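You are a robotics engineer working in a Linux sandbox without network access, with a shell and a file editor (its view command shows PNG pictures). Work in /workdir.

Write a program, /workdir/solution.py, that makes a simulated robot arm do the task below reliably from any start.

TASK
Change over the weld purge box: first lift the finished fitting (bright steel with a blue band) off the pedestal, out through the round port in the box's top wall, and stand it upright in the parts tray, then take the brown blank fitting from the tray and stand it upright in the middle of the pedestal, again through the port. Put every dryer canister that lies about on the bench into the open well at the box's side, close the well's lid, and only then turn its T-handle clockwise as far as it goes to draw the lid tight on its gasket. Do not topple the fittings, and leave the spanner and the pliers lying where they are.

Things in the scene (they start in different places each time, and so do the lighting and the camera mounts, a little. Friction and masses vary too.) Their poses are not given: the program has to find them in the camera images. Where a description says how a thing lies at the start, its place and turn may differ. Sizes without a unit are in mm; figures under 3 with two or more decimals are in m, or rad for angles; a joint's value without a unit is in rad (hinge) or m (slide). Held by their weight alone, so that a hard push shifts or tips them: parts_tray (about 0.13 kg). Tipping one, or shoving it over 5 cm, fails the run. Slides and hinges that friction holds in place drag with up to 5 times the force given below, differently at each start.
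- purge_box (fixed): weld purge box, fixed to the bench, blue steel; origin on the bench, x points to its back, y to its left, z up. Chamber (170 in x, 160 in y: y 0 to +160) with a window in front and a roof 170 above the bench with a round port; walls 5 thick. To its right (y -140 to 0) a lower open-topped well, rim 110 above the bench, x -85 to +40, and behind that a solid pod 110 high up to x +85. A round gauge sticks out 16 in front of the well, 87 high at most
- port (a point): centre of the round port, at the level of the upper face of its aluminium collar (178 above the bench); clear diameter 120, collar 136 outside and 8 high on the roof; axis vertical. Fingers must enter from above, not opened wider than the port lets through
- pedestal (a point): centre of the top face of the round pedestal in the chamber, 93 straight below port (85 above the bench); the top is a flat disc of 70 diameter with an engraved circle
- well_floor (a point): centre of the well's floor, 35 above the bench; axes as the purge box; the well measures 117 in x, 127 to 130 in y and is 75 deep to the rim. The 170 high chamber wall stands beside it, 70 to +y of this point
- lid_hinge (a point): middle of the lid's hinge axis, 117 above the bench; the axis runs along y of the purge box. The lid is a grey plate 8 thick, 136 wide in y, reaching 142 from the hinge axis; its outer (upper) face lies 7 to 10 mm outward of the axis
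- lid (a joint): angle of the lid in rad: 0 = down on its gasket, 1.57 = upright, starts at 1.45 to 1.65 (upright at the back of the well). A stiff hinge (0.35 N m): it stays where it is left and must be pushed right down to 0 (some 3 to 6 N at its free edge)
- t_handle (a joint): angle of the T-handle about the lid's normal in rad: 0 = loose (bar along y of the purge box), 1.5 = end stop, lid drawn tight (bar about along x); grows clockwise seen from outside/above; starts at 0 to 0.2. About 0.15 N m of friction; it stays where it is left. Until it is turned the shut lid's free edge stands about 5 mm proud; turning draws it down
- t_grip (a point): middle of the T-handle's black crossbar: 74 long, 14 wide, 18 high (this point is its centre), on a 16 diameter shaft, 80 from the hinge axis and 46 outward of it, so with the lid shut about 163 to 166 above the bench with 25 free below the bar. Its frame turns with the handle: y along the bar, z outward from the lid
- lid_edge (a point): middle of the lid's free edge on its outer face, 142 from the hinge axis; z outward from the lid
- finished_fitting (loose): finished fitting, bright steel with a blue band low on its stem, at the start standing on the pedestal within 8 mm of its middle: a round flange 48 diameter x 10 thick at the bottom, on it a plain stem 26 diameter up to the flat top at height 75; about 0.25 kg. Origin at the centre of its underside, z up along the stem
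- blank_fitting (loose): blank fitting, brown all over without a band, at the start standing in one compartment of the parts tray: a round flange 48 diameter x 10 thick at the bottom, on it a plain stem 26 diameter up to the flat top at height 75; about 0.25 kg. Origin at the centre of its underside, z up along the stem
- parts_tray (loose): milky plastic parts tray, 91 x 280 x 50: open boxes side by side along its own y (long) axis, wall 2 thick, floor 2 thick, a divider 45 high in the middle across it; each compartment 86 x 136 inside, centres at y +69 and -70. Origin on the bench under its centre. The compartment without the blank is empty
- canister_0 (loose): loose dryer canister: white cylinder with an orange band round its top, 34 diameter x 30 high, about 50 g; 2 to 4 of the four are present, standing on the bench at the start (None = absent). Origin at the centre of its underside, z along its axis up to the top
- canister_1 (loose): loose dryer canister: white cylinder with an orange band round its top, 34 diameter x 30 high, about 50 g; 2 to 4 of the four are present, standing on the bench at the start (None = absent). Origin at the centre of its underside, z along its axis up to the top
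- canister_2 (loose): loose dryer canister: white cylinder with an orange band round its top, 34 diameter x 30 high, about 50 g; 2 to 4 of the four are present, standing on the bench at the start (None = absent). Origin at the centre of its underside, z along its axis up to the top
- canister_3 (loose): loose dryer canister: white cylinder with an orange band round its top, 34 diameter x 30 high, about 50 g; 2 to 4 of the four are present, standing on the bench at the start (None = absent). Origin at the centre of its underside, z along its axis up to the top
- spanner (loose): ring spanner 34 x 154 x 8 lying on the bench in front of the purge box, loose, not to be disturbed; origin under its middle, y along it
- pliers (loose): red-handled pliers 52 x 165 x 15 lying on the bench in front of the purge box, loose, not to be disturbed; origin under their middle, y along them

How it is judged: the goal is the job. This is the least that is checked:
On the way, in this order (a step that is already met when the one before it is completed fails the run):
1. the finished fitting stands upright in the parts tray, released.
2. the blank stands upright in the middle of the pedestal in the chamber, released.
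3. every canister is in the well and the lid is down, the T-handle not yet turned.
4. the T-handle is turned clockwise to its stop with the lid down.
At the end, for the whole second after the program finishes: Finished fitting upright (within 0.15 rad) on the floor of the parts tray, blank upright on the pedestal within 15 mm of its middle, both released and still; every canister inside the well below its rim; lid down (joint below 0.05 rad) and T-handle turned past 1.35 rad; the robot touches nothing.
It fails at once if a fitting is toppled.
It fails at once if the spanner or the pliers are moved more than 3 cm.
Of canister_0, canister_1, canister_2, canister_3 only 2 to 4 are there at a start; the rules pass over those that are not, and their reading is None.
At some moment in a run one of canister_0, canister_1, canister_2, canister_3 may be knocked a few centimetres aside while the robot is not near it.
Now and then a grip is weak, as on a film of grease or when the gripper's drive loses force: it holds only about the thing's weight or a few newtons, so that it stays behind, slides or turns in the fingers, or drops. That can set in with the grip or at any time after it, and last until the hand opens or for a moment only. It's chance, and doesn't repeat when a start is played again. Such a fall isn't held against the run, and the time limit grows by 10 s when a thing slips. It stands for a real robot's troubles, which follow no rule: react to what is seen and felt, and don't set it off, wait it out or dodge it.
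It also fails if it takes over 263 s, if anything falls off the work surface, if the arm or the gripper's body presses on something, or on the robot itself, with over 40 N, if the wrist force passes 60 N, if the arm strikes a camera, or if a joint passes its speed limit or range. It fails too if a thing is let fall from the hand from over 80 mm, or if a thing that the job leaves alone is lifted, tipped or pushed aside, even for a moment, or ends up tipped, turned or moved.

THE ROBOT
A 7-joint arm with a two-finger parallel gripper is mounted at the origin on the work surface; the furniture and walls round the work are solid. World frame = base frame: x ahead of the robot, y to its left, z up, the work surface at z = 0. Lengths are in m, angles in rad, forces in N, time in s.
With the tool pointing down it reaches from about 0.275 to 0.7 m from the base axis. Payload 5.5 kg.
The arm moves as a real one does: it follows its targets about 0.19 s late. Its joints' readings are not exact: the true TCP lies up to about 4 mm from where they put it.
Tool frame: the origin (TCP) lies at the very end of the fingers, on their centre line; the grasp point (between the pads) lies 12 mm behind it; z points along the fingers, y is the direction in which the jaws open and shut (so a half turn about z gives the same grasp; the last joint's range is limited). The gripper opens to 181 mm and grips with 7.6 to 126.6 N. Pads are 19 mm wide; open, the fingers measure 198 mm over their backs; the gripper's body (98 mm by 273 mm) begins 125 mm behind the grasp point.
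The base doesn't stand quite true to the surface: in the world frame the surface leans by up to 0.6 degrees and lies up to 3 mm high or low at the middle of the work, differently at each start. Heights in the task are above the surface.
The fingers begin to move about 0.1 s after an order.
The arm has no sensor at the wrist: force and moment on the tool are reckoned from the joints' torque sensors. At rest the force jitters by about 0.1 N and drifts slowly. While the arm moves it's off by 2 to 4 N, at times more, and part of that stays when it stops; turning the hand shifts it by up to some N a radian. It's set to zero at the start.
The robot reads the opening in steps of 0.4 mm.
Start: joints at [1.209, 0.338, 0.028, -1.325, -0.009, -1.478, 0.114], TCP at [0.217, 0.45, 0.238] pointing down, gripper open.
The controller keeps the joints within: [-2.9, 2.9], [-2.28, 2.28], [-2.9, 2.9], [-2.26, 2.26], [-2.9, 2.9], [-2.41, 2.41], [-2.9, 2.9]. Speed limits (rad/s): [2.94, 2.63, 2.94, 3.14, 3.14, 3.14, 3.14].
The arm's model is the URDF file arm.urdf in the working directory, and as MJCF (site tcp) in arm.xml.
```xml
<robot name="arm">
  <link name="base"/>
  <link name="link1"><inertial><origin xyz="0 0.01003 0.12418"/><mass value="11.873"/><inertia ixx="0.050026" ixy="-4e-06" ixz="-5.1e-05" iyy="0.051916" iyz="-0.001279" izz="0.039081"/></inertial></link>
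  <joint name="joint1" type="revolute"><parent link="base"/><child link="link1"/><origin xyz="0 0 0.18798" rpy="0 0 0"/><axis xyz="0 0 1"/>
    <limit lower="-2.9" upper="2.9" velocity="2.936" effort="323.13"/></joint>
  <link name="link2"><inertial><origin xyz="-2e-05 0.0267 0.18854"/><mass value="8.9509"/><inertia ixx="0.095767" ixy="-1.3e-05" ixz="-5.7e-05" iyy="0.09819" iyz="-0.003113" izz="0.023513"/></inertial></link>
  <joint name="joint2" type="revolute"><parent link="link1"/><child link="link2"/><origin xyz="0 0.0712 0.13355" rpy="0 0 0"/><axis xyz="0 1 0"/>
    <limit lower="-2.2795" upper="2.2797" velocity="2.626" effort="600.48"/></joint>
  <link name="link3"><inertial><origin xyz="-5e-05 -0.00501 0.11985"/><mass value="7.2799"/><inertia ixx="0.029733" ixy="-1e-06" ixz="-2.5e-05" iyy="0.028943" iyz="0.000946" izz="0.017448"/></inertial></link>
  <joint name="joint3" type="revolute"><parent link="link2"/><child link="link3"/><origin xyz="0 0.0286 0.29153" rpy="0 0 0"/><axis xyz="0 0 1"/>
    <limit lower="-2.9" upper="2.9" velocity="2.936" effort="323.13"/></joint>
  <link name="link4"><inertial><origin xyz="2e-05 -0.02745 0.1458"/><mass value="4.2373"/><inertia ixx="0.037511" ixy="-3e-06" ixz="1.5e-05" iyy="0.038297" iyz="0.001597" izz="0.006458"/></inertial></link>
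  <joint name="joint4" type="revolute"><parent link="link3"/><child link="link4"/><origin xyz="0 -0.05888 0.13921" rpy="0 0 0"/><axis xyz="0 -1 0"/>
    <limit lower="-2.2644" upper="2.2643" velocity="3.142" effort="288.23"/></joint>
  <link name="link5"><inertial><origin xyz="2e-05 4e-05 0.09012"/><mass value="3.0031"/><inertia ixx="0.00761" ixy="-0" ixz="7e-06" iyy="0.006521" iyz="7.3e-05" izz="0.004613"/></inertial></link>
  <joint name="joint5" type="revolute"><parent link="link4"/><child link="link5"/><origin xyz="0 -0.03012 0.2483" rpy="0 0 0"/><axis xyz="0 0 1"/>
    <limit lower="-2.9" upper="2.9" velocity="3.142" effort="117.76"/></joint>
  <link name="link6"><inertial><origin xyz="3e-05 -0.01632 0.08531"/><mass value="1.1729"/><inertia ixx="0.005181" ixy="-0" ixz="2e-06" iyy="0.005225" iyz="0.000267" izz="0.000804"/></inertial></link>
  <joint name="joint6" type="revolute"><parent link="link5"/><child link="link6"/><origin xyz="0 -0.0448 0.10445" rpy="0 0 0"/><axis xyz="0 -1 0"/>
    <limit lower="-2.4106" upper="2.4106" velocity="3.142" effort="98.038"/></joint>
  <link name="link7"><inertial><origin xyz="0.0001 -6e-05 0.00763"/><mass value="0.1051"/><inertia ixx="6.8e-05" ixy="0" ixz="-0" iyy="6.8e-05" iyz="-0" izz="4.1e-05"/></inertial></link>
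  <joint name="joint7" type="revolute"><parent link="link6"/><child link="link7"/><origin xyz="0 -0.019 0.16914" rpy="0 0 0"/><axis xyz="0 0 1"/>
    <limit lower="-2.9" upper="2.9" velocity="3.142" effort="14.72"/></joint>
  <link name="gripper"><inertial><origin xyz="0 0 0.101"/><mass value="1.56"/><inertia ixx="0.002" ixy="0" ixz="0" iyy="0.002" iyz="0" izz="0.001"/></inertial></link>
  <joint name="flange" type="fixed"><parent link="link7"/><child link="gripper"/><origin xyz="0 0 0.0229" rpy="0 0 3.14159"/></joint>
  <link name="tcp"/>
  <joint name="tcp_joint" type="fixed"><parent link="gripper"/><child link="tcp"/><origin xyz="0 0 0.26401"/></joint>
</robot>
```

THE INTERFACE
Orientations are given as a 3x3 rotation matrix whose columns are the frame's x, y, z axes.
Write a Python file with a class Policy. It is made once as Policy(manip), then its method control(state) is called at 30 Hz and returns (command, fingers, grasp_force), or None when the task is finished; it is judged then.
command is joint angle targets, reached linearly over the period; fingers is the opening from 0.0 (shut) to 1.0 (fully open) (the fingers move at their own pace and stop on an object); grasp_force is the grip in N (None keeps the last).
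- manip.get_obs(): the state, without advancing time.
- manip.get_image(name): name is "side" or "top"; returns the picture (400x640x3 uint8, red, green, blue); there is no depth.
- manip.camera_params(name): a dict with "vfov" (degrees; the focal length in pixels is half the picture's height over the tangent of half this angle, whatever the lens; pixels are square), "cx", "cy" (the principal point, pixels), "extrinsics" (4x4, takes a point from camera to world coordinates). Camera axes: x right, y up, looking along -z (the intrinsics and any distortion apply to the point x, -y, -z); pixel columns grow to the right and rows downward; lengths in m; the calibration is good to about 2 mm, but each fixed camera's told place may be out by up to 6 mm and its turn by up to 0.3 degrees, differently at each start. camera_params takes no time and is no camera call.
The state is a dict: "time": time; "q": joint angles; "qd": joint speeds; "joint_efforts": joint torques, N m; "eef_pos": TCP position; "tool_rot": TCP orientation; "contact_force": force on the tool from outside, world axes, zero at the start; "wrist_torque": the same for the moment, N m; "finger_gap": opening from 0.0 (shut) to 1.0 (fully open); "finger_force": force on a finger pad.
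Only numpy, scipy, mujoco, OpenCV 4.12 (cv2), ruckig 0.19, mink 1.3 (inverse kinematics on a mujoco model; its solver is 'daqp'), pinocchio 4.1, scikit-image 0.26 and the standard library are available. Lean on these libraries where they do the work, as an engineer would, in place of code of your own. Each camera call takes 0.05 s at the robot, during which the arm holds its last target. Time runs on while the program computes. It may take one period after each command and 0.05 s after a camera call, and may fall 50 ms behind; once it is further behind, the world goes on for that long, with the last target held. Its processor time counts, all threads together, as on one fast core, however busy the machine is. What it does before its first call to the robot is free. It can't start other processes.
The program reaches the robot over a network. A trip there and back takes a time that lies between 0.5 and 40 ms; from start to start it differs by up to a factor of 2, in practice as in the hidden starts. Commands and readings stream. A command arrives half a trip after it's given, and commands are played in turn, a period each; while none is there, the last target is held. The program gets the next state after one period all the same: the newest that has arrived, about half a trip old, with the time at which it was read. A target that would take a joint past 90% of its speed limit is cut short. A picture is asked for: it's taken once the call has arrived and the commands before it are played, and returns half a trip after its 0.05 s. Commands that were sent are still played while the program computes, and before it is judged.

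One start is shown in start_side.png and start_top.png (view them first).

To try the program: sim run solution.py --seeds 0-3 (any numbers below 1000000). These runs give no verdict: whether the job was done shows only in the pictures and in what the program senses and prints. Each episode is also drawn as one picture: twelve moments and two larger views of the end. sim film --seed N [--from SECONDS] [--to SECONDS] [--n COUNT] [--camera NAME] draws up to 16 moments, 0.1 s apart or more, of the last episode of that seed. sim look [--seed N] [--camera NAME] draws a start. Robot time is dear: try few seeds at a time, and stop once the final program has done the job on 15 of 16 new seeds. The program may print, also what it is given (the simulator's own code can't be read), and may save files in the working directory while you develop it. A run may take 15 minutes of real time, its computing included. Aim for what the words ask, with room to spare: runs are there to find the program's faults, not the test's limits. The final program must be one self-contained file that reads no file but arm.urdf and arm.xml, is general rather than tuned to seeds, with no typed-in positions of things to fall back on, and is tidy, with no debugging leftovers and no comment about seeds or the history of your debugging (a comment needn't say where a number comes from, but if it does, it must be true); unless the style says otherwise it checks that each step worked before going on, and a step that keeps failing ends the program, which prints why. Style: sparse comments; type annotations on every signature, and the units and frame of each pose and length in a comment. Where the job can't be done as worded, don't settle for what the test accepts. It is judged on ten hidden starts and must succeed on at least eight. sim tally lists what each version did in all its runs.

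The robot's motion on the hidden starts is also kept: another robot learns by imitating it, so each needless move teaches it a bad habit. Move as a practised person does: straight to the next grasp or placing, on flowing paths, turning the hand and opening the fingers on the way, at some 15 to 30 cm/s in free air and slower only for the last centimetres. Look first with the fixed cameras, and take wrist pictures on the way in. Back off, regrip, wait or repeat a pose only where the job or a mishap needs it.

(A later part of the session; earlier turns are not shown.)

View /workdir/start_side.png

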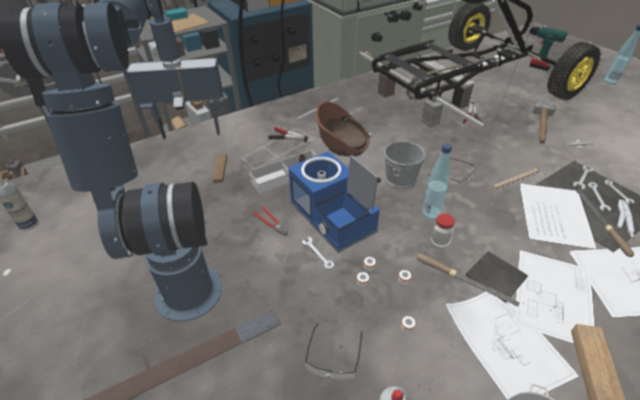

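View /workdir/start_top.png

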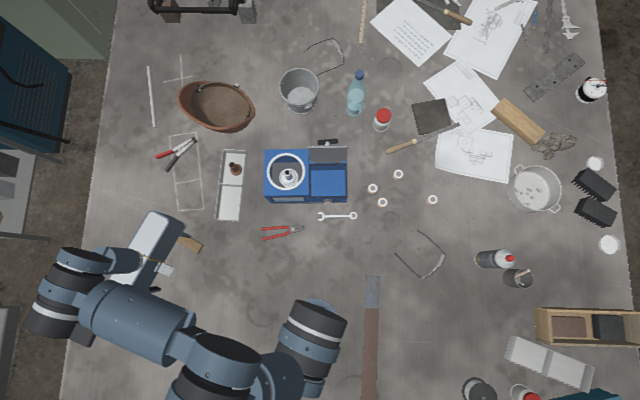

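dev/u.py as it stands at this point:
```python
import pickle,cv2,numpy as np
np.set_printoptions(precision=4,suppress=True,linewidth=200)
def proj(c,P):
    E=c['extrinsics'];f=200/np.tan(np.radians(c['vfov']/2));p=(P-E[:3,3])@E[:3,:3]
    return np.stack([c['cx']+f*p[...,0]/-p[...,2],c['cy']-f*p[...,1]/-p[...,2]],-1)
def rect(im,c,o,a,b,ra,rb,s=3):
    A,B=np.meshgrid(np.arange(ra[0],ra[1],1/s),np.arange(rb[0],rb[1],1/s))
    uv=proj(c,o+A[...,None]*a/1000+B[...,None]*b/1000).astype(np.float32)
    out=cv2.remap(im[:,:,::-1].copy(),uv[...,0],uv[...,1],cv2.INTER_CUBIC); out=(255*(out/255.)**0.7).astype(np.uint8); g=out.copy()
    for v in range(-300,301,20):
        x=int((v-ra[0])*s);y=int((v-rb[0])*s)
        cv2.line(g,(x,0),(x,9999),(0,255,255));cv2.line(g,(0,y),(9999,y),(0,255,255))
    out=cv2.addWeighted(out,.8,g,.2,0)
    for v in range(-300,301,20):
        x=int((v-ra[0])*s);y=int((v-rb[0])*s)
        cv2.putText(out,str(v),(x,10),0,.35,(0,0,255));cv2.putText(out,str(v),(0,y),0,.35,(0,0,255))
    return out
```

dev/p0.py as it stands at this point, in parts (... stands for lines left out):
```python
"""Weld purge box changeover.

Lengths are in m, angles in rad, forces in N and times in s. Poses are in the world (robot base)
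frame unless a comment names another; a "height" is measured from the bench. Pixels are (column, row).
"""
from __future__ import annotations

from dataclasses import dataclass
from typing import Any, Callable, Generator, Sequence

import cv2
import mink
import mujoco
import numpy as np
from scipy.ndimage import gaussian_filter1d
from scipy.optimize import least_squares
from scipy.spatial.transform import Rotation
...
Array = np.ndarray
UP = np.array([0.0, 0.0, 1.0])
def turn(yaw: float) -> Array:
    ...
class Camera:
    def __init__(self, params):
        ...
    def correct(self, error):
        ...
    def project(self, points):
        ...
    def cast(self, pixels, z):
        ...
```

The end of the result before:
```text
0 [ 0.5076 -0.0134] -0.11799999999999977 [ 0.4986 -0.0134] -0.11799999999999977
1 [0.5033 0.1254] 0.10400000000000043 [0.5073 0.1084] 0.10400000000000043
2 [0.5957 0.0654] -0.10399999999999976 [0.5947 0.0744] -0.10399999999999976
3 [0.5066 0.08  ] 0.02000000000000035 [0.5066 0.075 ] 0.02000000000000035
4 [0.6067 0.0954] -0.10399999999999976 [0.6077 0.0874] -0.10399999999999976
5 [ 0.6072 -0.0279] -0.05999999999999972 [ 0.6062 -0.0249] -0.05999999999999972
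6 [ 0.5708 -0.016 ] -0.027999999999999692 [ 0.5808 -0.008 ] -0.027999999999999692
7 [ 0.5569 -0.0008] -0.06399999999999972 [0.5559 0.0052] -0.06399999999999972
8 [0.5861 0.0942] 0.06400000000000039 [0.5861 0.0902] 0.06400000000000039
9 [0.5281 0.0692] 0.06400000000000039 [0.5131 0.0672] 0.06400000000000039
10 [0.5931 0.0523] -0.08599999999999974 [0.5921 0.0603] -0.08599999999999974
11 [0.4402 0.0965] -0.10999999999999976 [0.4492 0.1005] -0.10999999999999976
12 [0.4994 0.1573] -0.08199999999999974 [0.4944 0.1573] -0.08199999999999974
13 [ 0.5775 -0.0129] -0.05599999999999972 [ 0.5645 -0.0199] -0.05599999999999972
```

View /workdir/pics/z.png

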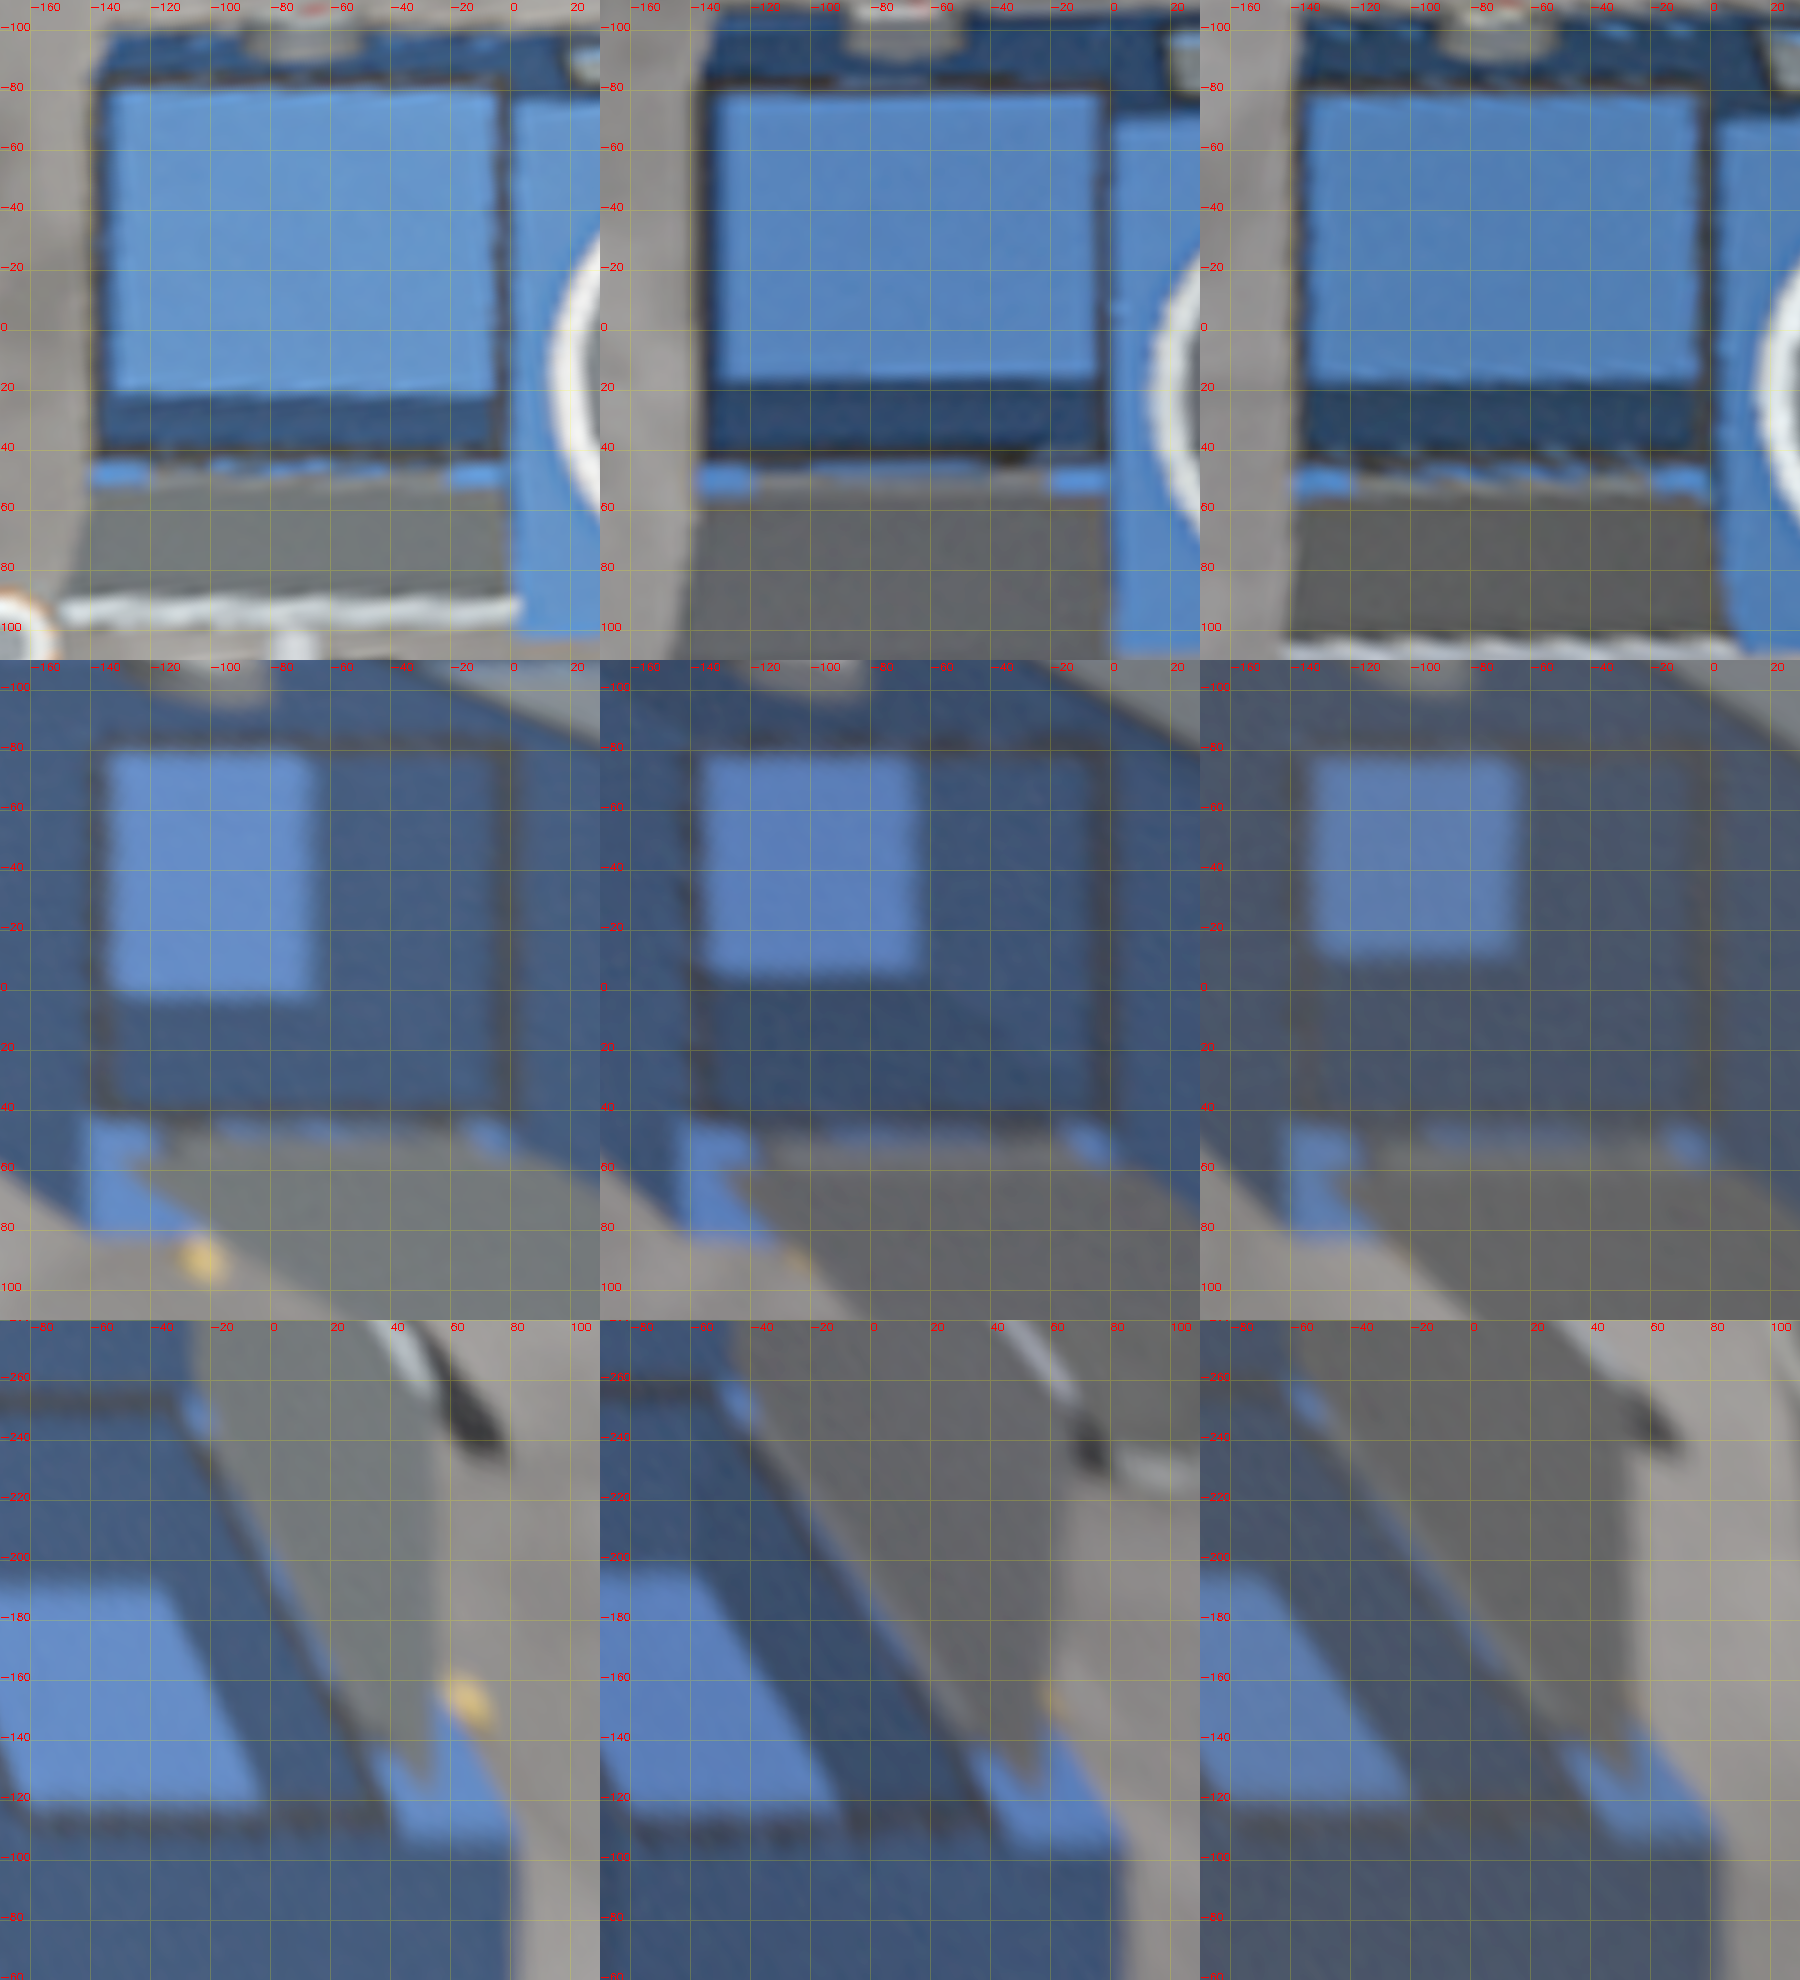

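```bash
cd /workdir/dev; cat > p1.py <<'E'
"""Weld purge box changeover.

Lengths are in m, angles in rad, forces in N and times in s. Points and poses are in the world (robot
base) frame unless a comment names another; a "height" is measured from the bench. Pixels are
(column, row). A hand pose is [x, y, z, yaw, lean, roll] of the TCP; with all angles 0 it points down.
"""
from __future__ import annotations

from typing import Any, Callable, Generator, NamedTuple, Sequence

import cv2
import mink
import mujoco
import numpy as np
from scipy.optimize import least_squares
from scipy.spatial.transform import Rotation

cv2.setNumThreads(1)
Array = np.ndarray
UP = np.array([0.0, 0.0, 1.0])

# Purge box: m, box frame.
PORT = np.array([0.0, 0.080, 0.178])
PEDESTAL = np.array([0.0, 0.080, 0.085])
ROOF = np.array([0.0, 0.080, 0.170])
GASKET = np.array([-0.0213, -0.070, 0.111])
WELL_FLOOR = np.array([-0.0215, -0.070, 0.035])
WELL_HALF = np.array([0.0585, 0.065])
HINGE = np.array([0.052, -0.070, 0.117])
HANDLE = HINGE + [-0.079, 0.0, 0.047]  # crossbar centre with the lid shut

# Loose things: m.
FITTING_HEIGHT, STEM_WIDTH = 0.075, 0.026
CANISTER_HEIGHT, CANISTER_WIDTH = 0.030, 0.034
TRAY_FLOOR, TRAY_RIM, COMPARTMENT_OFFSET = 0.002, 0.050, 0.0695

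# The bright plate on top of the gripper's body: m, tool frame.
PLATE_HALF_WIDTH, PLATE_HALF_LENGTH, PLATE_Z = 0.031, 0.1335, -0.264


class Failure(Exception):
    """A step cannot be completed."""


def turn(yaw: float) -> Array:
    return cv2.Rodrigues(yaw * UP)[0]


def spokes(count: int) -> Array:
    angle = np.linspace(0, 2 * np.pi, count, endpoint=False)
    return np.c_[np.cos(angle), np.sin(angle), np.zeros(count)]


def rectangle(half_x: float, half_y: float, count: int) -> tuple[Array, Array]:
    """Points (m, about the centre) and outward normals along the +x, -x, +y and -y sides."""
    normals = np.repeat([[1.0, 0, 0], [-1, 0, 0], [0, 1, 0], [0, -1, 0]], count, axis=0)
    along = np.tile(np.linspace(-0.88, 0.88, count), 4)[:, None] * np.abs(normals[:, [1, 0, 2]])
    return (normals + along) * [half_x, half_y, 0], normals


def apart(a: Array, b: Array) -> float:
    """Horizontal distance, m."""
    return float(np.hypot(a[0] - b[0], a[1] - b[1]))


# ---------------------------------------------------------------------------------------- seeing


class Camera:
    def __init__(self, params: dict[str, Any]) -> None:
        self.focal = 200 / np.tan(np.radians(params["vfov"]) / 2)
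        self.centre = np.array([params["cx"], params["cy"]])
        self.told = np.array(params["extrinsics"])
        self.correct(np.zeros(6))

    def correct(self, error: Array) -> None:
        """Apply a shift (m) and a rotation vector (rad), in world axes, to the told pose."""
        self.pos = self.told[:3, 3] + error[:3]
        self.rot = cv2.Rodrigues(error[3:])[0] @ self.told[:3, :3]

    def project(self, points: Array) -> Array:
        local = (points - self.pos) @ self.rot
        return self.centre + self.focal * local[..., :2] / local[..., 2:] * [-1, 1]

    def cast(self, pixels: Array, z: float) -> Array:
        """The points at world level z that are seen at these pixels."""
        rays = (pixels - self.centre) / self.focal * [1, -1] @ self.rot[:, :2].T - self.rot[:, 2]
        return self.pos + rays * (z - self.pos[2]) / rays[..., 2:]


class Match(NamedTuple):
    camera: Camera
    pixel: Array
    point: Array  # m, world
    score: float
    support: float  # share of the pattern that shows the expected contrast


class Picture:
    def __init__(self, camera: Camera, image: Array) -> None:
        self.camera = camera
        self.red, self.green, self.blue = cv2.split(image.astype(np.float32))

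    def match(self, layer: Array, point: Array, bright: Array, dark: Array, reach: int) -> Match:
        """Slide pairs of bright and dark spots (m, from `point`) by up to `reach` pixels to the best contrast."""
        spots = self.camera.project(point + np.vstack([bright, dark])).astype(np.float32)
        shift = np.zeros(2)
        for step, span in ((1.0, reach), (0.3, 3), (0.08, 3)):
            shifts = shift + step * np.mgrid[-span:span + 1, -span:span + 1].reshape(2, -1).T
            values = cv2.remap(layer, spots + shifts[:, None].astype(np.float32), None, cv2.INTER_CUBIC)
            contrast = values[:, :len(bright)] - values[:, len(bright):]
            scores = np.arcsinh(contrast / 15).mean(axis=1)
            best = scores.argmax()
            shift = shifts[best]
        pixel = self.camera.project(point) + shift
        support = float((contrast[best] > 8).mean())
        return Match(self.camera, pixel, self.camera.cast(pixel, point[2]), float(scores[best]), support)

    def blobs(self, mask: Array, z: float) -> list[tuple[Array, float, float, float]]:
        """Centre, length, width (m) and heading of each patch in reach, taken to lie at world level z."""
        found = []
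        for outline in cv2.findContours(mask.astype(np.uint8), cv2.RETR_EXTERNAL, cv2.CHAIN_APPROX_SIMPLE)[0]:
            if len(outline) >= 4:
                flat = self.camera.cast(outline[:, 0], z)[:, :2]
                centre, size, angle = cv2.minAreaRect((1000 * flat).astype(np.float32))
                if 200 < np.hypot(*centre) < 820:
                    heading = np.radians(angle + 90 * (size[1] > size[0]))
                    found.append((np.r_[centre, 1000 * z] / 1000, max(size) / 1000, min(size) / 1000, heading))
        return found

    def white(self) -> Array:
        return self.green > 1.33 * np.median(self.green[::4, ::4])

    def collar(self, centre: Array, reach: int) -> Match:
        ring = spokes(32)
        return self.match(self.red, centre, np.vstack([ring, ring]) * 0.064,
                          np.vstack([ring * 0.056, ring * 0.072]), reach)

    def roof(self, centre: Array, yaw: float) -> Match:
        edge, out = (part[:48] @ turn(yaw).T for part in rectangle(0.085, 0.080, 16))
        return self.match(self.blue - self.red, centre, edge - 0.003 * out, edge + 0.003 * out, 0)

    def gasket(self, centre: Array, yaw: float) -> Match:
        line, out = (part @ turn(yaw).T for part in rectangle(0.0613, 0.0675, 12))
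        return self.match(self.blue, centre, np.vstack([line - 0.005 * out, line + 0.005 * out]),
                          np.vstack([line, line]), 2)

    def finished_top(self, top: Array, reach: int) -> Match:
        ring = spokes(16)
        return self.match(self.green, top, ring * 0.0105, ring * 0.003, reach)

    def blank_top(self, top: Array, reach: int) -> Match:
        """Fit the blank's brown outline, as the top camera sees it."""
        away = (top - self.camera.pos) * [1, 1, 0]
        ring = spokes(32)
        facing = ring @ away / np.linalg.norm(away)
        far, rim = ring[facing > -0.1], facing < 0.6
        drop = FITTING_HEIGHT - 0.010 * (facing[rim, None] > 0)
        edge = np.vstack([far * STEM_WIDTH / 2, ring[rim] * 0.024 - drop * UP])
        out = np.vstack([far, ring[rim]])
        return self.match(self.blue - 0.4 * self.red, top, edge + 0.003 * out, edge - 0.003 * out, reach)

    def canister_top(self, top: Array, reach: int) -> Match:
        ring = spokes(16)
        return self.match(self.blue, top, np.vstack([ring, ring]) * 0.0125,
                          np.vstack([ring * 0.004, ring * 0.021]), reach)

    def tray(self, centre: Array, heading: float, reach: int) -> Match:
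        """Fit the tray's bright floor, which the rim of each near wall cuts short."""
        edge, out = (part @ turn(heading).T for part in rectangle(0.138, 0.043, 14))
        near = np.sum((self.camera.pos - centre - edge) * out, axis=1, keepdims=True) > 0
        edge = edge + near * ((TRAY_RIM - TRAY_FLOOR) * UP + 0.002 * out)
        return self.match(self.red, centre, edge - 0.004 * out, edge + 0.004 * out, reach)

    def plate_end(self, end: Array, outward: Array, across: Array, reach: int) -> Match:
        """Fit one end of the gripper's bright plate, whose axes are `outward` and `across`."""
        back = np.linspace(-0.045, -0.014, 8)[:, None] * outward
        side = PLATE_HALF_WIDTH * across
        edge = np.vstack([np.linspace(-0.018, 0.018, 10)[:, None] * across, back + side, back - side])
        out = np.repeat([outward, across, -across], [10, 8, 8], axis=0)
        ray = (end - self.camera.pos) / np.linalg.norm(end - self.camera.pos)
        out = 0.0025 * out / np.sqrt(1 - (out @ ray)[:, None] ** 2)
        return self.match(self.red, end, edge - out, edge + out, reach)

    def crossbar(self, top: Array, heading: float) -> Match:
        edge, out = (part @ turn(heading).T for part in rectangle(0.037, 0.007, 12))
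        edge, out = (np.vstack([part[4:24:4], part[24:]]) for part in (edge, out))
        near = np.sum((self.camera.pos - top - edge) * out, axis=1, keepdims=True) > 0
        edge = edge - near * 0.016 * UP
        return self.match(self.blue, top, edge + 0.003 * out, edge - 0.003 * out, 2)

    def share(self, mask: Array, point: Array, radius: int) -> float:
        """Mean of `mask` within `radius` pixels of a point."""
        column, row = self.camera.project(point)
        return float(cv2.getRectSubPix(mask.astype(np.float32), (2 * radius + 1,) * 2, (column, row)).mean())


class Survey:
    """One least-squares fit of the cameras' errors, the joints' offsets, the bench and the box."""

    # Unknowns: shift and turn of each camera, joint offsets, bench level and slopes, box x, y and yaw.
    SPREAD = np.r_[np.tile(np.repeat([0.0035, 0.003], 3), 2), [0.0015] * 7, 0.002, 0.005, 0.005, 1, 1, 1]
    PIXEL_NOISE = 0.2

    def __init__(self, cameras: Sequence[Camera], origin: Array, yaw: float) -> None:
        self.cameras = cameras
        self.guess = np.r_[np.zeros(22), origin[:2], yaw]
        self.box_marks: list[tuple[Match, Array]] = []  # with the point in the box frame
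        self.hand_marks: list[tuple[Match, Array, Array]] = []  # with the point as read and its Jacobian
        self.pairs: list[tuple[Match, Match, float]] = []  # one point in both cameras, and its height
        self.adopt(np.zeros(len(self.guess)))

    def adopt(self, scaled: Array) -> None:
        self.scaled = scaled
        values = self.guess + scaled * self.SPREAD
        for camera, error in zip(self.cameras, values[:12].reshape(2, 6)):
            camera.correct(error)
        self.joint_offsets = values[12:19]
        self.slope = values[20:22]
        self.origin = values[[22, 23, 19]]
        self.yaw = float(values[24])
        self.axes = cv2.Rodrigues(np.array([self.slope[1], -self.slope[0], 0]))[0] @ turn(self.yaw)

    def world(self, in_box: Array) -> Array:
        return self.origin + in_box @ self.axes.T

    def in_box(self, point: Array) -> Array:
        return (point - self.origin) @ self.axes

    def at_height(self, point: Array, height: float) -> Array:
        return np.array([point[0], point[1], height + self.origin[2] + (point[:2] - self.origin[:2]) @ self.slope])

    def place(self, seen: Match, height: float) -> Array:
        """Where a thing seen in one picture is, given its height."""
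        return seen.camera.cast(seen.pixel, self.at_height(seen.point, height)[2])

    def misfit(self, scaled: Array) -> Array:
        self.adopt(scaled)
        marks = [(seen, self.world(point)) for seen, point in self.box_marks]
        marks += [(seen, point + jacobian @ self.joint_offsets) for seen, point, jacobian in self.hand_marks]
        marks += [(second, self.place(first, height)) for first, second, height in self.pairs]
        errors = np.concatenate([seen.camera.project(point) - seen.pixel for seen, point in marks])
        return np.concatenate([2 * np.arcsinh(errors / self.PIXEL_NOISE / 2), scaled])

    def solve(self, rounds: int) -> None:
        self.adopt(least_squares(self.misfit, self.scaled, x_scale=10.0, max_nfev=rounds, ftol=1e-3).x)
E
cat > t1.py <<'E'
from u import *
import p1,time
from p1 import *
model=mujoco.MjModel.from_xml_path('../arm.xml');cfg=mink.Configuration(model)
def hand(sv,pics,q,reach):
    cfg.update(q+sv.joint_offsets);d=cfg.data;R=d.site_xmat[0].reshape(3,3);o=[]
    for sg in(1,-1):
        end=d.site_xpos[0]+R@[0,sg*p1.PLATE_HALF_LENGTH,p1.PLATE_Z];J=np.zeros((3,7));mujoco.mj_jac(model,d,J,None,end,model.site_bodyid[0])
        for p in pics:
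            m=p.plate_end(end,sg*R[:,1],R[:,0],reach);o.append((round(m.support,2),round(m.score,2)))
            if m.support>.9 and m.score>1.5: sv.hand_marks.append((m,end-J@sv.joint_offsets,J))
    return o
def start(top,side,q):
    c,*_=max((b for b in top.blobs((top.blue>1.9*top.red)&(top.blue>1.3*top.green),.14)),key=lambda b:b[1]*b[2])
    col=top.collar(np.r_[c[:2],.178],36);col=top.collar(col.point,1)
    yaw=0
    for st in(.08,.01): yaw=max(yaw+st*np.arange(-7,8),key=lambda a:top.roof(col.point+ROOF-PORT,a).score)
    sv=Survey([top.camera,side.camera],col.point-turn(yaw)@PORT,yaw)
    for p in(top,side):
        m=p.collar(col.point,9);g=p.gasket(m.point+turn(yaw)@(GASKET-PORT),yaw);sv.box_marks+=[(m,PORT),(g,GASKET)]
    f=[p.finished_top(sv.box_marks[2*i][0].point-.018*UP,3) for i,p in enumerate((top,side))];sv.pairs.append((*f,.16))
    cans=[]
    for c,l,w,h in top.blobs(top.white(),.03):
        if .02<w and l<.05:
            a=top.canister_top(c,2);b=side.canister_top(a.point,7);cans.append((a.point[:2].round(2).tolist(),a.support,b.support,round(top.share(top.red-top.blue>25,c,6),2),round(side.share(side.red-side.blue>25,b.point,7),2)))
            if min(a.support,b.support)>.9: sv.pairs.append((a,b,.03))
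    h=hand(sv,(top,side),q,6);t=time.time();sv.solve(15)
    return sv,yaw,cans,h,f,time.time()-t
if __name__=='__main__':
  for s in range(14):
    d=pickle.load(open(f'../data/s{s}.pkl','rb'));t=time.time()
    top,side=[Picture(Camera(d[n][1]),d[n][0]) for n in('top','side')]
    sv,yaw,cans,h,f,ts=start(top,side,d['st']['q'])
    print(s,'t %.2f %.2f'%(time.time()-t,ts),sv.origin,round(yaw,3),round(sv.yaw,3),h,sv.in_box(sv.place(f[0],.16)),[(m.support,round(m.score,1)) for m in f]);print('   ',cans)
    print('   ',(sv.misfit(sv.scaled)[:-25]*.2).round(2),'prior',(sv.scaled**2).sum().round(1))
    print('   ',[(c[:2].round(2).tolist(),round(l,3),round(w,3)) for c,l,w,h in top.blobs(cv2.morphologyEx(top.white().astype(np.uint8),cv2.MORPH_OPEN,np.ones((3,3))),.026) if w>.04],[(c[:2].round(2).tolist(),round(l,3),round(w,3)) for c,l,w,h in top.blobs((top.red>1.35*top.blue)&(top.red<2.2*top.green),.026) if w>.02])
  d=pickle.load(open('../data/calib.pkl','rb'))
  def run(pr=0):
    cams=[Camera(d['cams'][n]) for n in('top','side')]
    for i,(st,a,b) in enumerate(d['shots']):
        pics=[Picture(cams[0],a),Picture(cams[1],b)]
        if i==0: sv=start(*pics,st['q'])[0];h=0
        else: h=hand(sv,pics,st['q'],3);sv.solve(3)
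        if pr:print(sv.origin,sv.yaw,sv.slope,h)
    r=sv.misfit(sv.scaled)
    if pr:print((r[:-25]*.2).round(2),sv.scaled.round(1))
    return (r**2).sum().round(1),np.mean([m[0].score for m in sv.hand_marks]).round(3),len(sv.hand_marks)
  run(1)
  for k in('PLATE_HALF_WIDTH','PLATE_HALF_LENGTH','PLATE_Z'):
    v=getattr(p1,k);res=[]
    for e in np.arange(-4,5)*.001: setattr(p1,k,v+e);res.append(run());print(k,round(v+e,4),*res[-1])
    setattr(p1,k,v+.001*((np.argmax([r[1] for r in res]) if 'WID' in k else np.argmin([r[0] for r in res]))-4))
E
OMP_NUM_THREADS=1 python3 t1.py
```

```text
0 t 0.06 0.02 [ 0.5005 -0.0134 -0.0002] -0.12 -0.119 [(1.0, 2.59), (1.0, 2.33), (0.31, 0.61), (1.0, 2.17)] [0.0043 0.0842 0.16  ] [(1.0, 3.1), (1.0, 2.1)]
    [([0.41, -0.35], 1.0, 1.0, 0.1, 0.12), ([0.56, 0.49], 0.4375, 0.125, 0.0, 0.01), ([0.62, -0.2], 1.0, 1.0, 0.12, 0.09)]
    [ 0.01 -0.04  0.1   0.01 -0.07 -0.12 -0.01  0.    0.03 -0.03 -0.09  0.09  0.02 -0.07  0.15  0.09 -0.08  0.03  0.11 -0.02] prior 2.7
    [([-0.08, -0.77], 0.112, 0.09), ([0.15, 0.71], 0.104, 0.045), ([0.26, -0.71], 0.067, 0.056), ([0.32, 0.65], 0.183, 0.089), ([0.42, 0.44], 0.137, 0.077), ([0.51, 0.07], 0.086, 0.075), ([0.55, 0.43], 0.131, 0.076)] [([0.29, 0.48], 0.094, 0.039), ([0.57, 0.43], 0.049, 0.041)]
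1 t 0.07 0.04 [ 0.5073  0.1197 -0.0024] 0.1 0.106 [(1.0, 2.44), (1.0, 2.27), (0.27, 0.35), (1.0, 2.28)] [-0.0014  0.0795  0.16  ] [(1.0, 3.2), (1.0, 2.0)]
    [([0.33, -0.3], 1.0, 1.0, 0.12, 0.19), ([0.47, -0.39], 1.0, 1.0, 0.1, 0.18), ([0.51, 0.56], 0.5625, 0.15625, 0.0, 0.0), ([0.54, -0.25], 1.0, 1.0, 0.11, 0.16), ([0.58, -0.13], 1.0, 1.0, 0.11, 0.14)]
    [-0.02 -0.02  0.08  0.04 -0.1  -0.23  0.08  0.09 -0.02 -0.04 -0.    0.15 -0.02 -0.05  0.11  0.05 -0.02  0.11 -0.06  0.05  0.   -0.11  0.   -0.11] prior 5.9
    [([-0.07, -0.78], 0.113, 0.091), ([0.14, 0.72], 0.111, 0.046), ([0.31, 0.65], 0.181, 0.087), ([0.46, 0.41], 0.131, 0.076), ([0.51, 0.19], 0.1, 0.085), ([0.6, 0.41], 0.124, 0.079)] [([0.29, 0.48], 0.095, 0.04), ([0.59, 0.41], 0.058, 0.041), ([0.7, -0.33], 0.124, 0.022)]
2 t 0.05 0.03 [0.5891 0.0639 0.0006] -0.1 -0.097 [(1.0, 2.78), (1.0, 2.29), (0.54, 0.91), (1.0, 2.23)] [0.0015 0.0828 0.16  ] [(1.0, 3.1), (1.0, 1.9)]
    [([-0.09, 0.36], 0.3125, 0.4375, 0.0, 0.0), ([0.47, -0.24], 1.0, 1.0, 0.09, 0.1), ([0.48, -0.46], 1.0, 1.0, 0.11, 0.12), ([0.57, -0.32], 1.0, 1.0, 0.08, 0.12)]
    [ 0.04  0.07  0.15 -0.05  0.04 -0.12 -0.11 -0.13  0.03  0.02 -0.14  0.14  0.11 -0.14  0.12  0.26 -0.19  0.11  0.07 -0.05  0.08 -0.  ] prior 4.5
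    [([-0.07, -0.77], 0.114, 0.09), ([0.16, 0.72], 0.107, 0.045), ([0.27, -0.7], 0.064, 0.052), ([0.33, 0.65], 0.181, 0.093), ([0.41, 0.4], 0.136, 0.078), ([0.52, 0.39], 0.077, 0.073), ([0.58, 0.38], 0.077, 0.074), ([0.61, 0.15], 0.076, 0.073)] [([0.29, 0.49], 0.102, 0.039), ([0.54, 0.38], 0.05, 0.04), ([0.7, -0.32], 0.113, 0.021)]
3 t 0.06 0.03 [ 0.5071  0.0837 -0.0015] 0.02 0.025 [(1.0, 2.5), (1.0, 2.34), (0.31, 0.58), (1.0, 2.19)] [-0.0034  0.0799  0.16  ] [(1.0, 3.1), (1.0, 2.0)]
    [([0.45, -0.41], 1.0, 1.0, 0.07, 0.14), ([0.46, -0.33], 1.0, 1.0, 0.08, 0.12), ([0.6, -0.36], 1.0, 1.0, 0.07, 0.1)]
    [-0.07  0.02  0.17 -0.03  0.01 -0.09 -0.05 -0.02 -0.01 -0.08 -0.02  0.29 -0.06 -0.17  0.07 -0.02  0.01 -0.01 -0.01 -0.06  0.05  0.12] prior 4.6
    [([-0.07, -0.77], 0.112, 0.09), ([0.16, 0.72], 0.098, 0.042), ([0.26, -0.72], 0.059, 0.059), ([0.32, 0.65], 0.177, 0.088), ([0.37, 0.35], 0.134, 0.08), ([0.5, 0.35], 0.129, 0.078), ([0.52, 0.16], 0.107, 0.087)] [([0.29, 0.48], 0.103, 0.038), ([0.5, 0.35], 0.042, 0.04)]
4 t 0.06 0.03 [ 0.6106  0.0929 -0.0015] -0.11 -0.097 [(1.0, 2.64), (1.0, 2.39), (0.31, 0.47), (1.0, 2.37)] [0.0016 0.0796 0.16  ] [(1.0, 3.2), (1.0, 1.9)]
    [([-0.14, 0.33], 0.28125, 0.46875, 0.0, 0.0), ([0.42, -0.4], 1.0, 1.0, 0.07, 0.04), ([0.45, -0.29], 1.0, 1.0, 0.05, 0.06), ([0.53, -0.28], 1.0, 1.0, 0.09, 0.07), ([0.61, -0.36], 1.0, 1.0, 0.07, 0.02)]
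    [ 0.18  0.04 -0.08  0.06 -0.03 -0.23  0.07 -0.02 -0.04 -0.07  0.25  0.12 -0.65 -0.01  0.25  0.14 -0.09  0.07  0.02  0.03 -0.08 -0.05 -0.03 -0.08] prior 4.2
    [([-0.08, -0.78], 0.116, 0.092), ([0.14, 0.72], 0.112, 0.051), ([0.26, -0.72], 0.068, 0.059), ([0.31, 0.64], 0.182, 0.091), ([0.43, 0.36], 0.136, 0.076), ([0.56, 0.35], 0.129, 0.077), ([0.63, 0.18], 0.075, 0.075)] [([0.29, 0.48], 0.094, 0.039), ([0.55, 0.36], 0.05, 0.041)]
5 t 0.05 0.02 [ 0.6078 -0.0272 -0.0015] -0.06 -0.052 [(1.0, 2.67), (1.0, 2.48), (0.38, 0.76), (1.0, 2.36)] [-0.0038  0.0788  0.16  ] [(1.0, 3.2), (1.0, 2.3)]
    [([0.46, -0.25], 1.0, 1.0, 0.04, 0.05), ([0.52, -0.63], 0.0, 0.0, 0.0, 0.0), ([0.58, -0.29], 1.0, 1.0, 0.05, 0.07), ([0.6, -0.24], 1.0, 1.0, 0.05, 0.06)]
    [-0.05 -0.06  0.18  0.06 -0.1  -0.25  0.04  0.05 -0.02 -0.03 -0.14  0.16  0.11 -0.09  0.25  0.17 -0.23 -0.01  0.09 -0.07 -0.01  0.03] prior 4.0
    [([-0.13, 0.33], 0.089, 0.056), ([-0.07, -0.77], 0.114, 0.093), ([0.26, -0.71], 0.064, 0.06), ([0.33, 0.65], 0.189, 0.092), ([0.45, 0.41], 0.135, 0.08), ([0.59, 0.4], 0.13, 0.08), ([0.62, 0.06], 0.077, 0.072)] [([0.29, 0.48], 0.1, 0.039), ([0.57, 0.4], 0.055, 0.04)]
6 t 0.05 0.02 [ 0.5717 -0.0153 -0.    ] -0.03 -0.03 [(1.0, 2.51), (1.0, 2.31), (0.31, 0.52), (1.0, 2.26)] [0.0049 0.0816 0.16  ] [(1.0, 2.9), (1.0, 2.1)]
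    [([0.32, -0.35], 1.0, 1.0, 0.04, 0.05), ([0.43, -0.25], 1.0, 1.0, 0.02, 0.04), ([0.49, -0.51], 1.0, 1.0, 0.08, 0.05), ([0.56, -0.31], 1.0, 1.0, 0.04, 0.04)]
    [-0.04  0.02  0.25  0.03 -0.01 -0.22 -0.02 -0.05  0.04 -0.03 -0.04  0.22 -0.01 -0.2  -0.05  0.16  0.16  0.05 -0.06  0.1  -0.07 -0.07  0.11  0.03] prior 6.5
    [([-0.07, -0.78], 0.115, 0.091), ([0.16, 0.72], 0.106, 0.045), ([0.27, -0.71], 0.064, 0.059), ([0.32, 0.65], 0.181, 0.09), ([0.46, 0.27], 0.134, 0.081), ([0.52, -0.63], 0.083, 0.064), ([0.58, 0.07], 0.075, 0.074), ([0.59, 0.28], 0.127, 0.083)] [([0.29, 0.49], 0.097, 0.038), ([0.57, 0.27], 0.039, 0.037)]
7 t 0.06 0.03 [0.5596 0.001  0.    ] -0.06 -0.063 [(1.0, 2.64), (1.0, 2.34), (0.19, 0.28), (1.0, 2.25)] [-0.0014  0.0837  0.16  ] [(1.0, 3.2), (1.0, 2.0)]
    [([0.4, -0.49], 1.0, 1.0, 0.05, 0.09), ([0.5, -0.29], 1.0, 1.0, 0.07, 0.07), ([0.56, -0.38], 1.0, 1.0, 0.05, 0.05), ([0.57, -0.29], 1.0, 1.0, 0.04, 0.08)]
    [-0.05 -0.03  0.25  0.   -0.05 -0.17 -0.04 -0.03  0.04 -0.1  -0.13  0.14  0.03 -0.14  0.14  0.24 -0.01 -0.09  0.13  0.04 -0.05  0.04  0.02  0.01] prior 5.1
    [([-0.07, -0.77], 0.113, 0.092), ([0.15, 0.72], 0.113, 0.049), ([0.27, -0.72], 0.063, 0.063), ([0.32, 0.65], 0.187, 0.092), ([0.48, 0.28], 0.136, 0.084), ([0.57, 0.09], 0.085, 0.071), ([0.62, 0.27], 0.129, 0.084)] [([0.29, 0.48], 0.097, 0.038), ([0.62, 0.26], 0.053, 0.039)]
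8 t 0.05 0.02 [ 0.5867  0.0965 -0.0018] 0.07 0.066 [(1.0, 2.65), (1.0, 2.36), (0.35, 0.69), (1.0, 2.29)] [0.004  0.0795 0.16  ] [(1.0, 3.2), (1.0, 1.8)]
    [([-0.1, 0.31], 0.21875, 0.4375, 0.0, 0.0), ([0.46, -0.49], 1.0, 1.0, 0.11, 0.24), ([0.49, -0.35], 1.0, 1.0, 0.11, 0.23), ([0.59, -0.37], 1.0, 1.0, 0.11, 0.19)]
    [-0.03  0.01  0.26  0.   -0.05 -0.21 -0.02 -0.07 -0.03  0.01 -0.21  0.18  0.21 -0.12 -0.04  0.12 -0.11  0.03  0.12  0.07  0.06 -0.04] prior 3.2
    [([-0.08, -0.78], 0.114, 0.091), ([0.33, 0.64], 0.181, 0.091), ([0.27, -0.72], 0.063, 0.058), ([0.39, 0.34], 0.273, 0.08), ([0.6, 0.17], 0.123, 0.077)] [([-0.11, -0.21], 0.264, 0.051), ([0.05, -0.21], 0.051, 0.042), ([0.29, 0.48], 0.096, 0.039), ([0.47, 0.33], 0.049, 0.041), ([0.7, -0.33], 0.126, 0.024)]
9 t 0.05 0.03 [ 0.5217  0.0676 -0.0015] 0.06 0.068 [(1.0, 2.63), (1.0, 2.31), (0.35, 0.82), (1.0, 2.22)] [0.0025 0.0842 0.16  ] [(1.0, 2.9), (1.0, 2.1)]
    [([0.41, -0.48], 1.0, 1.0, 0.04, 0.09), ([0.53, -0.22], 1.0, 1.0, 0.03, 0.08), ([0.58, -0.35], 1.0, 1.0, 0.03, 0.08)]
    [-0.04 -0.01  0.28  0.06 -0.07 -0.3   0.01 -0.04 -0.01  0.08 -0.04  0.06  0.12 -0.03 -0.12  0.2  -0.06  0.13  0.11 -0.03  0.06 -0.07] prior 6.6
    [([-0.08, -0.78], 0.117, 0.092), ([0.27, -0.71], 0.068, 0.058), ([0.33, 0.64], 0.182, 0.091), ([0.43, 0.38], 0.135, 0.079), ([0.52, 0.15], 0.077, 0.072), ([0.56, 0.36], 0.13, 0.078)] [([0.29, 0.48], 0.099, 0.039), ([0.55, 0.35], 0.044, 0.039)]
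10 t 0.05 0.03 [ 0.5923  0.0527 -0.0008] -0.09 -0.085 [(1.0, 2.3), (1.0, 2.19), (0.27, 0.39), (1.0, 2.05)] [0.0005 0.0766 0.16  ] [(1.0, 3.0), (1.0, 1.8)]
    [([0.4, -0.32], 1.0, 1.0, 0.09, 0.19), ([0.42, -0.43], 1.0, 1.0, 0.09, 0.18), ([0.47, -0.62], 0.0, 0.15625, 0.0, 0.0), ([0.59, -0.21], 1.0, 1.0, 0.07, 0.15)]
    [-0.06  0.    0.09  0.07 -0.04 -0.4   0.09  0.15  0.02 -0.08 -0.14  0.18  0.04 -0.12  0.12  0.18 -0.01  0.07 -0.09 -0.01  0.06 -0.13] prior 3.4
    [([-0.07, -0.77], 0.113, 0.091), ([0.15, 0.71], 0.105, 0.043), ([0.32, 0.64], 0.172, 0.087), ([0.42, 0.39], 0.135, 0.08), ([0.56, 0.38], 0.129, 0.076), ([0.62, 0.12], 0.117, 0.08)] [([0.29, 0.48], 0.093, 0.039), ([0.55, 0.38], 0.044, 0.038)]
11 t 0.05 0.03 [ 0.4495  0.0968 -0.0026] -0.11 -0.111 [(1.0, 2.47), (1.0, 2.08), (0.31, 0.68), (1.0, 2.03)] [-0.0029  0.0854  0.16  ] [(1.0, 3.1), (1.0, 1.9)]
    [([0.19, 0.57], 0.375, 0.125, 0.0, 0.0), ([0.37, -0.29], 1.0, 1.0, 0.12, 0.09), ([0.43, -0.32], 1.0, 1.0, 0.08, 0.1), ([0.51, -0.32], 1.0, 1.0, 0.07, 0.1), ([0.53, -0.46], 1.0, 1.0, 0.08, 0.08)]
    [ 0.17  0.01 -0.05  0.04 -0.08 -0.24  0.05  0.02 -0.05 -0.11  0.06  0.2  -0.1  -0.01  0.2   0.02 -0.12 -0.1  -0.    0.02  0.02 -0.02 -0.    0.12] prior 8.2
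    [([-0.07, -0.78], 0.12, 0.092), ([0.28, -0.71], 0.064, 0.048), ([0.34, 0.64], 0.164, 0.088), ([0.41, 0.34], 0.131, 0.079), ([0.46, 0.18], 0.083, 0.072), ([0.55, 0.34], 0.124, 0.08)] [([0.29, 0.48], 0.103, 0.039), ([0.55, 0.35], 0.046, 0.042)]
12 t 0.05 0.03 [ 0.5003  0.1541 -0.0008] -0.08 -0.072 [(1.0, 2.59), (1.0, 2.37), (0.35, 0.73), (1.0, 2.32)] [-0.0004  0.0784  0.16  ] [(1.0, 3.1), (1.0, 1.8)]
    [([0.43, -0.29], 1.0, 1.0, 0.06, 0.08), ([0.54, -0.3], 1.0, 1.0, 0.09, 0.06), ([0.53, 0.5], 0.59375, 0.4375, 0.0, 0.0), ([0.59, -0.37], 1.0, 1.0, 0.05, 0.01)]
    [ 0.13  0.01 -0.07 -0.02 -0.06 -0.2   0.02  0.1   0.01 -0.05 -0.15  0.14  0.09 -0.08  0.2  -0.02 -0.06 -0.1   0.01  0.1  -0.01  0.04] prior 5.2
    [([-0.07, -0.77], 0.114, 0.092), ([0.27, -0.71], 0.064, 0.061), ([0.33, 0.64], 0.18, 0.09), ([0.42, 0.43], 0.13, 0.078), ([0.53, 0.23], 0.12, 0.08), ([0.56, 0.43], 0.123, 0.078)] [([0.29, 0.48], 0.099, 0.041), ([0.57, 0.43], 0.053, 0.039)]
13 t 0.05 0.03 [ 0.5691 -0.0169 -0.0019] -0.06 -0.055 [(1.0, 2.4), (1.0, 2.21), (0.31, 0.5), (1.0, 2.17)] [-0.0031  0.0846  0.16  ] [(1.0, 3.0), (1.0, 2.1)]
    [([0.44, -0.13], 1.0, 1.0, 0.04, 0.11), ([0.56, -0.39], 1.0, 1.0, 0.07, 0.15)]
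    [-0.05 -0.03  0.21  0.02 -0.08 -0.27  0.    0.04  0.03 -0.06 -0.25  0.13  0.11 -0.05  0.21 -0.02  0.07  0.13 -0.07 -0.02] prior 6.8
    [([-0.07, -0.78], 0.113, 0.088), ([0.15, 0.73], 0.107, 0.05), ([0.26, -0.72], 0.063, 0.058), ([0.32, 0.66], 0.179, 0.089), ([0.48, 0.28], 0.133, 0.083), ([0.58, 0.07], 0.086, 0.077), ([0.62, 0.3], 0.127, 0.082)] [([0.29, 0.48], 0.099, 0.039), ([0.63, 0.29], 0.046, 0.039)]
[ 0.5071  0.0837 -0.0015] 0.024618589977993037 [ 0.0022 -0.0029] 0
[ 0.5072  0.084  -0.0021] 0.024305884804802027 [ 0.0021 -0.0029] [(1.0, 2.4), (1.0, 2.19), (0.27, 0.6), (1.0, 2.29)]
[ 0.5068  0.0836 -0.0021] 0.02337010681384369 [ 0.0018 -0.0035] [(1.0, 2.48), (1.0, 2.2), (0.27, 0.41), (1.0, 2.1)]
[ 0.507   0.0834 -0.0026] 0.023685070694721245 [ 0.0018 -0.0029] [(1.0, 2.56), (1.0, 2.14), (0.65, 0.93), (0.92, 1.96)]
[ 0.507   0.0833 -0.0023] 0.023272170819606496 [ 0.002  -0.0033] [(1.0, 2.33), (1.0, 2.12), (0.38, 0.87), (1.0, 2.41)]
[ 0.5068  0.0837 -0.0026] 0.02318876305796796 [ 0.0018 -0.0032] [(1.0, 2.67), (1.0, 2.32), (0.54, 0.54), (0.46, 1.02)]
[ 0.5072  0.0835 -0.0026] 0.023699153639066536 [ 0.0019 -0.0027] [(1.0, 2.16), (1.0, 2.35), (0.46, 0.71), (1.0, 2.17)]
[ 0.5076  0.0835 -0.0024] 0.02359157291603709 [ 0.0021 -0.0028] [(1.0, 2.18), (1.0, 2.32), (0.35, 0.46), (1.0, 2.12)]
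[ 0.5075  0.0835 -0.0023] 0.023335215482537905 [ 0.0022 -0.0029] [(1.0, 2.56), (1.0, 2.51), (0.31, 0.45), (1.0, 2.16)]
[ 0.5079  0.0836 -0.0022] 0.02385660284076829 [ 0.0024 -0.0021] [(0.27, 0.12), (1.0, 2.44), (0.88, 2.15), (1.0, 2.45)]
[ 0.5079  0.0836 -0.0022] 0.02390017080782038 [ 0.0024 -0.002 ] [(0.77, 1.83), (0.88, 1.78), (0.65, 1.65), (0.0, 0.08)]
[ 0.5081  0.0837 -0.0022] 0.024191417006321086 [ 0.0025 -0.0016] [(0.88, 2.15), (1.0, 2.46), (0.23, 0.13), (1.0, 2.46)]
[-0.    0.01  0.13 -0.05 -0.   -0.05 -0.09 -0.07  0.09 -0.09 -0.19  0.11 -0.08 -0.32 -0.21 -0.03 -0.49  0.22  0.37 -0.15  0.19 -0.17 -0.33  0.1   0.55 -0.02  0.02 -0.    0.17 -0.19  0.82  0.38 -0.21
  0.18 -0.12  0.27  0.45  0.13  0.06  0.03 -0.35 -0.06  0.13 -0.21  0.02  0.24 -0.16 -0.16 -0.1   0.1  -0.   -0.22  0.32 -0.41 -0.14  0.33  0.11  0.06 -0.25 -0.18  0.2   0.04 -0.22 -0.02 -0.17  0.09
  0.22  0.04  0.03 -0.01 -0.04 -0.01 -0.05 -0.07  0.06  0.12] [-0.1  0.3  0.3  0.8  0.1 -0.7 -0.8 -1.2  0.7  1.2  0.2  0.3  0.5 -1.1 -1.1  1.1 -0.8  0.3  0.2 -1.1  0.5 -0.3  0.   0.   0. ]
PLATE_HALF_WIDTH 0.027 99.8 2.284 33
PLATE_HALF_WIDTH 0.028 104.0 2.361 33
PLATE_HALF_WIDTH 0.029 112.0 2.389 33
PLATE_HALF_WIDTH 0.03 103.9 2.37 33
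PLATE_HALF_WIDTH 0.031 100.2 2.318 30
PLATE_HALF_WIDTH 0.032 109.0 2.221 29
PLATE_HALF_WIDTH 0.033 105.1 2.117 27
PLATE_HALF_WIDTH 0.034 85.6 2.027 20
PLATE_HALF_WIDTH 0.035 44.5 2.137 11
PLATE_HALF_LENGTH 0.1295 387.0 2.388 33
PLATE_HALF_LENGTH 0.1305 270.9 2.389 33
PLATE_HALF_LENGTH 0.1315 174.3 2.39 33
PLATE_HALF_LENGTH 0.1325 112.2 2.39 33
PLATE_HALF_LENGTH 0.1335 112.0 2.389 33
PLATE_HALF_LENGTH 0.1345 161.9 2.388 33
PLATE_HALF_LENGTH 0.1355 239.3 2.387 33
PLATE_HALF_LENGTH 0.1365 338.2 2.385 33
PLATE_HALF_LENGTH 0.1375 452.4 2.385 33
PLATE_Z -0.268 108.7 2.388 33
PLATE_Z -0.267 111.4 2.388 33
PLATE_Z -0.266 104.3 2.389 33
PLATE_Z -0.265 111.0 2.389 33
PLATE_Z -0.264 112.0 2.389 33
PLATE_Z -0.263 110.2 2.389 33
PLATE_Z -0.262 110.6 2.389 33
PLATE_Z -0.261 114.2 2.389 33
PLATE_Z -0.26 115.8 2.389 33
```

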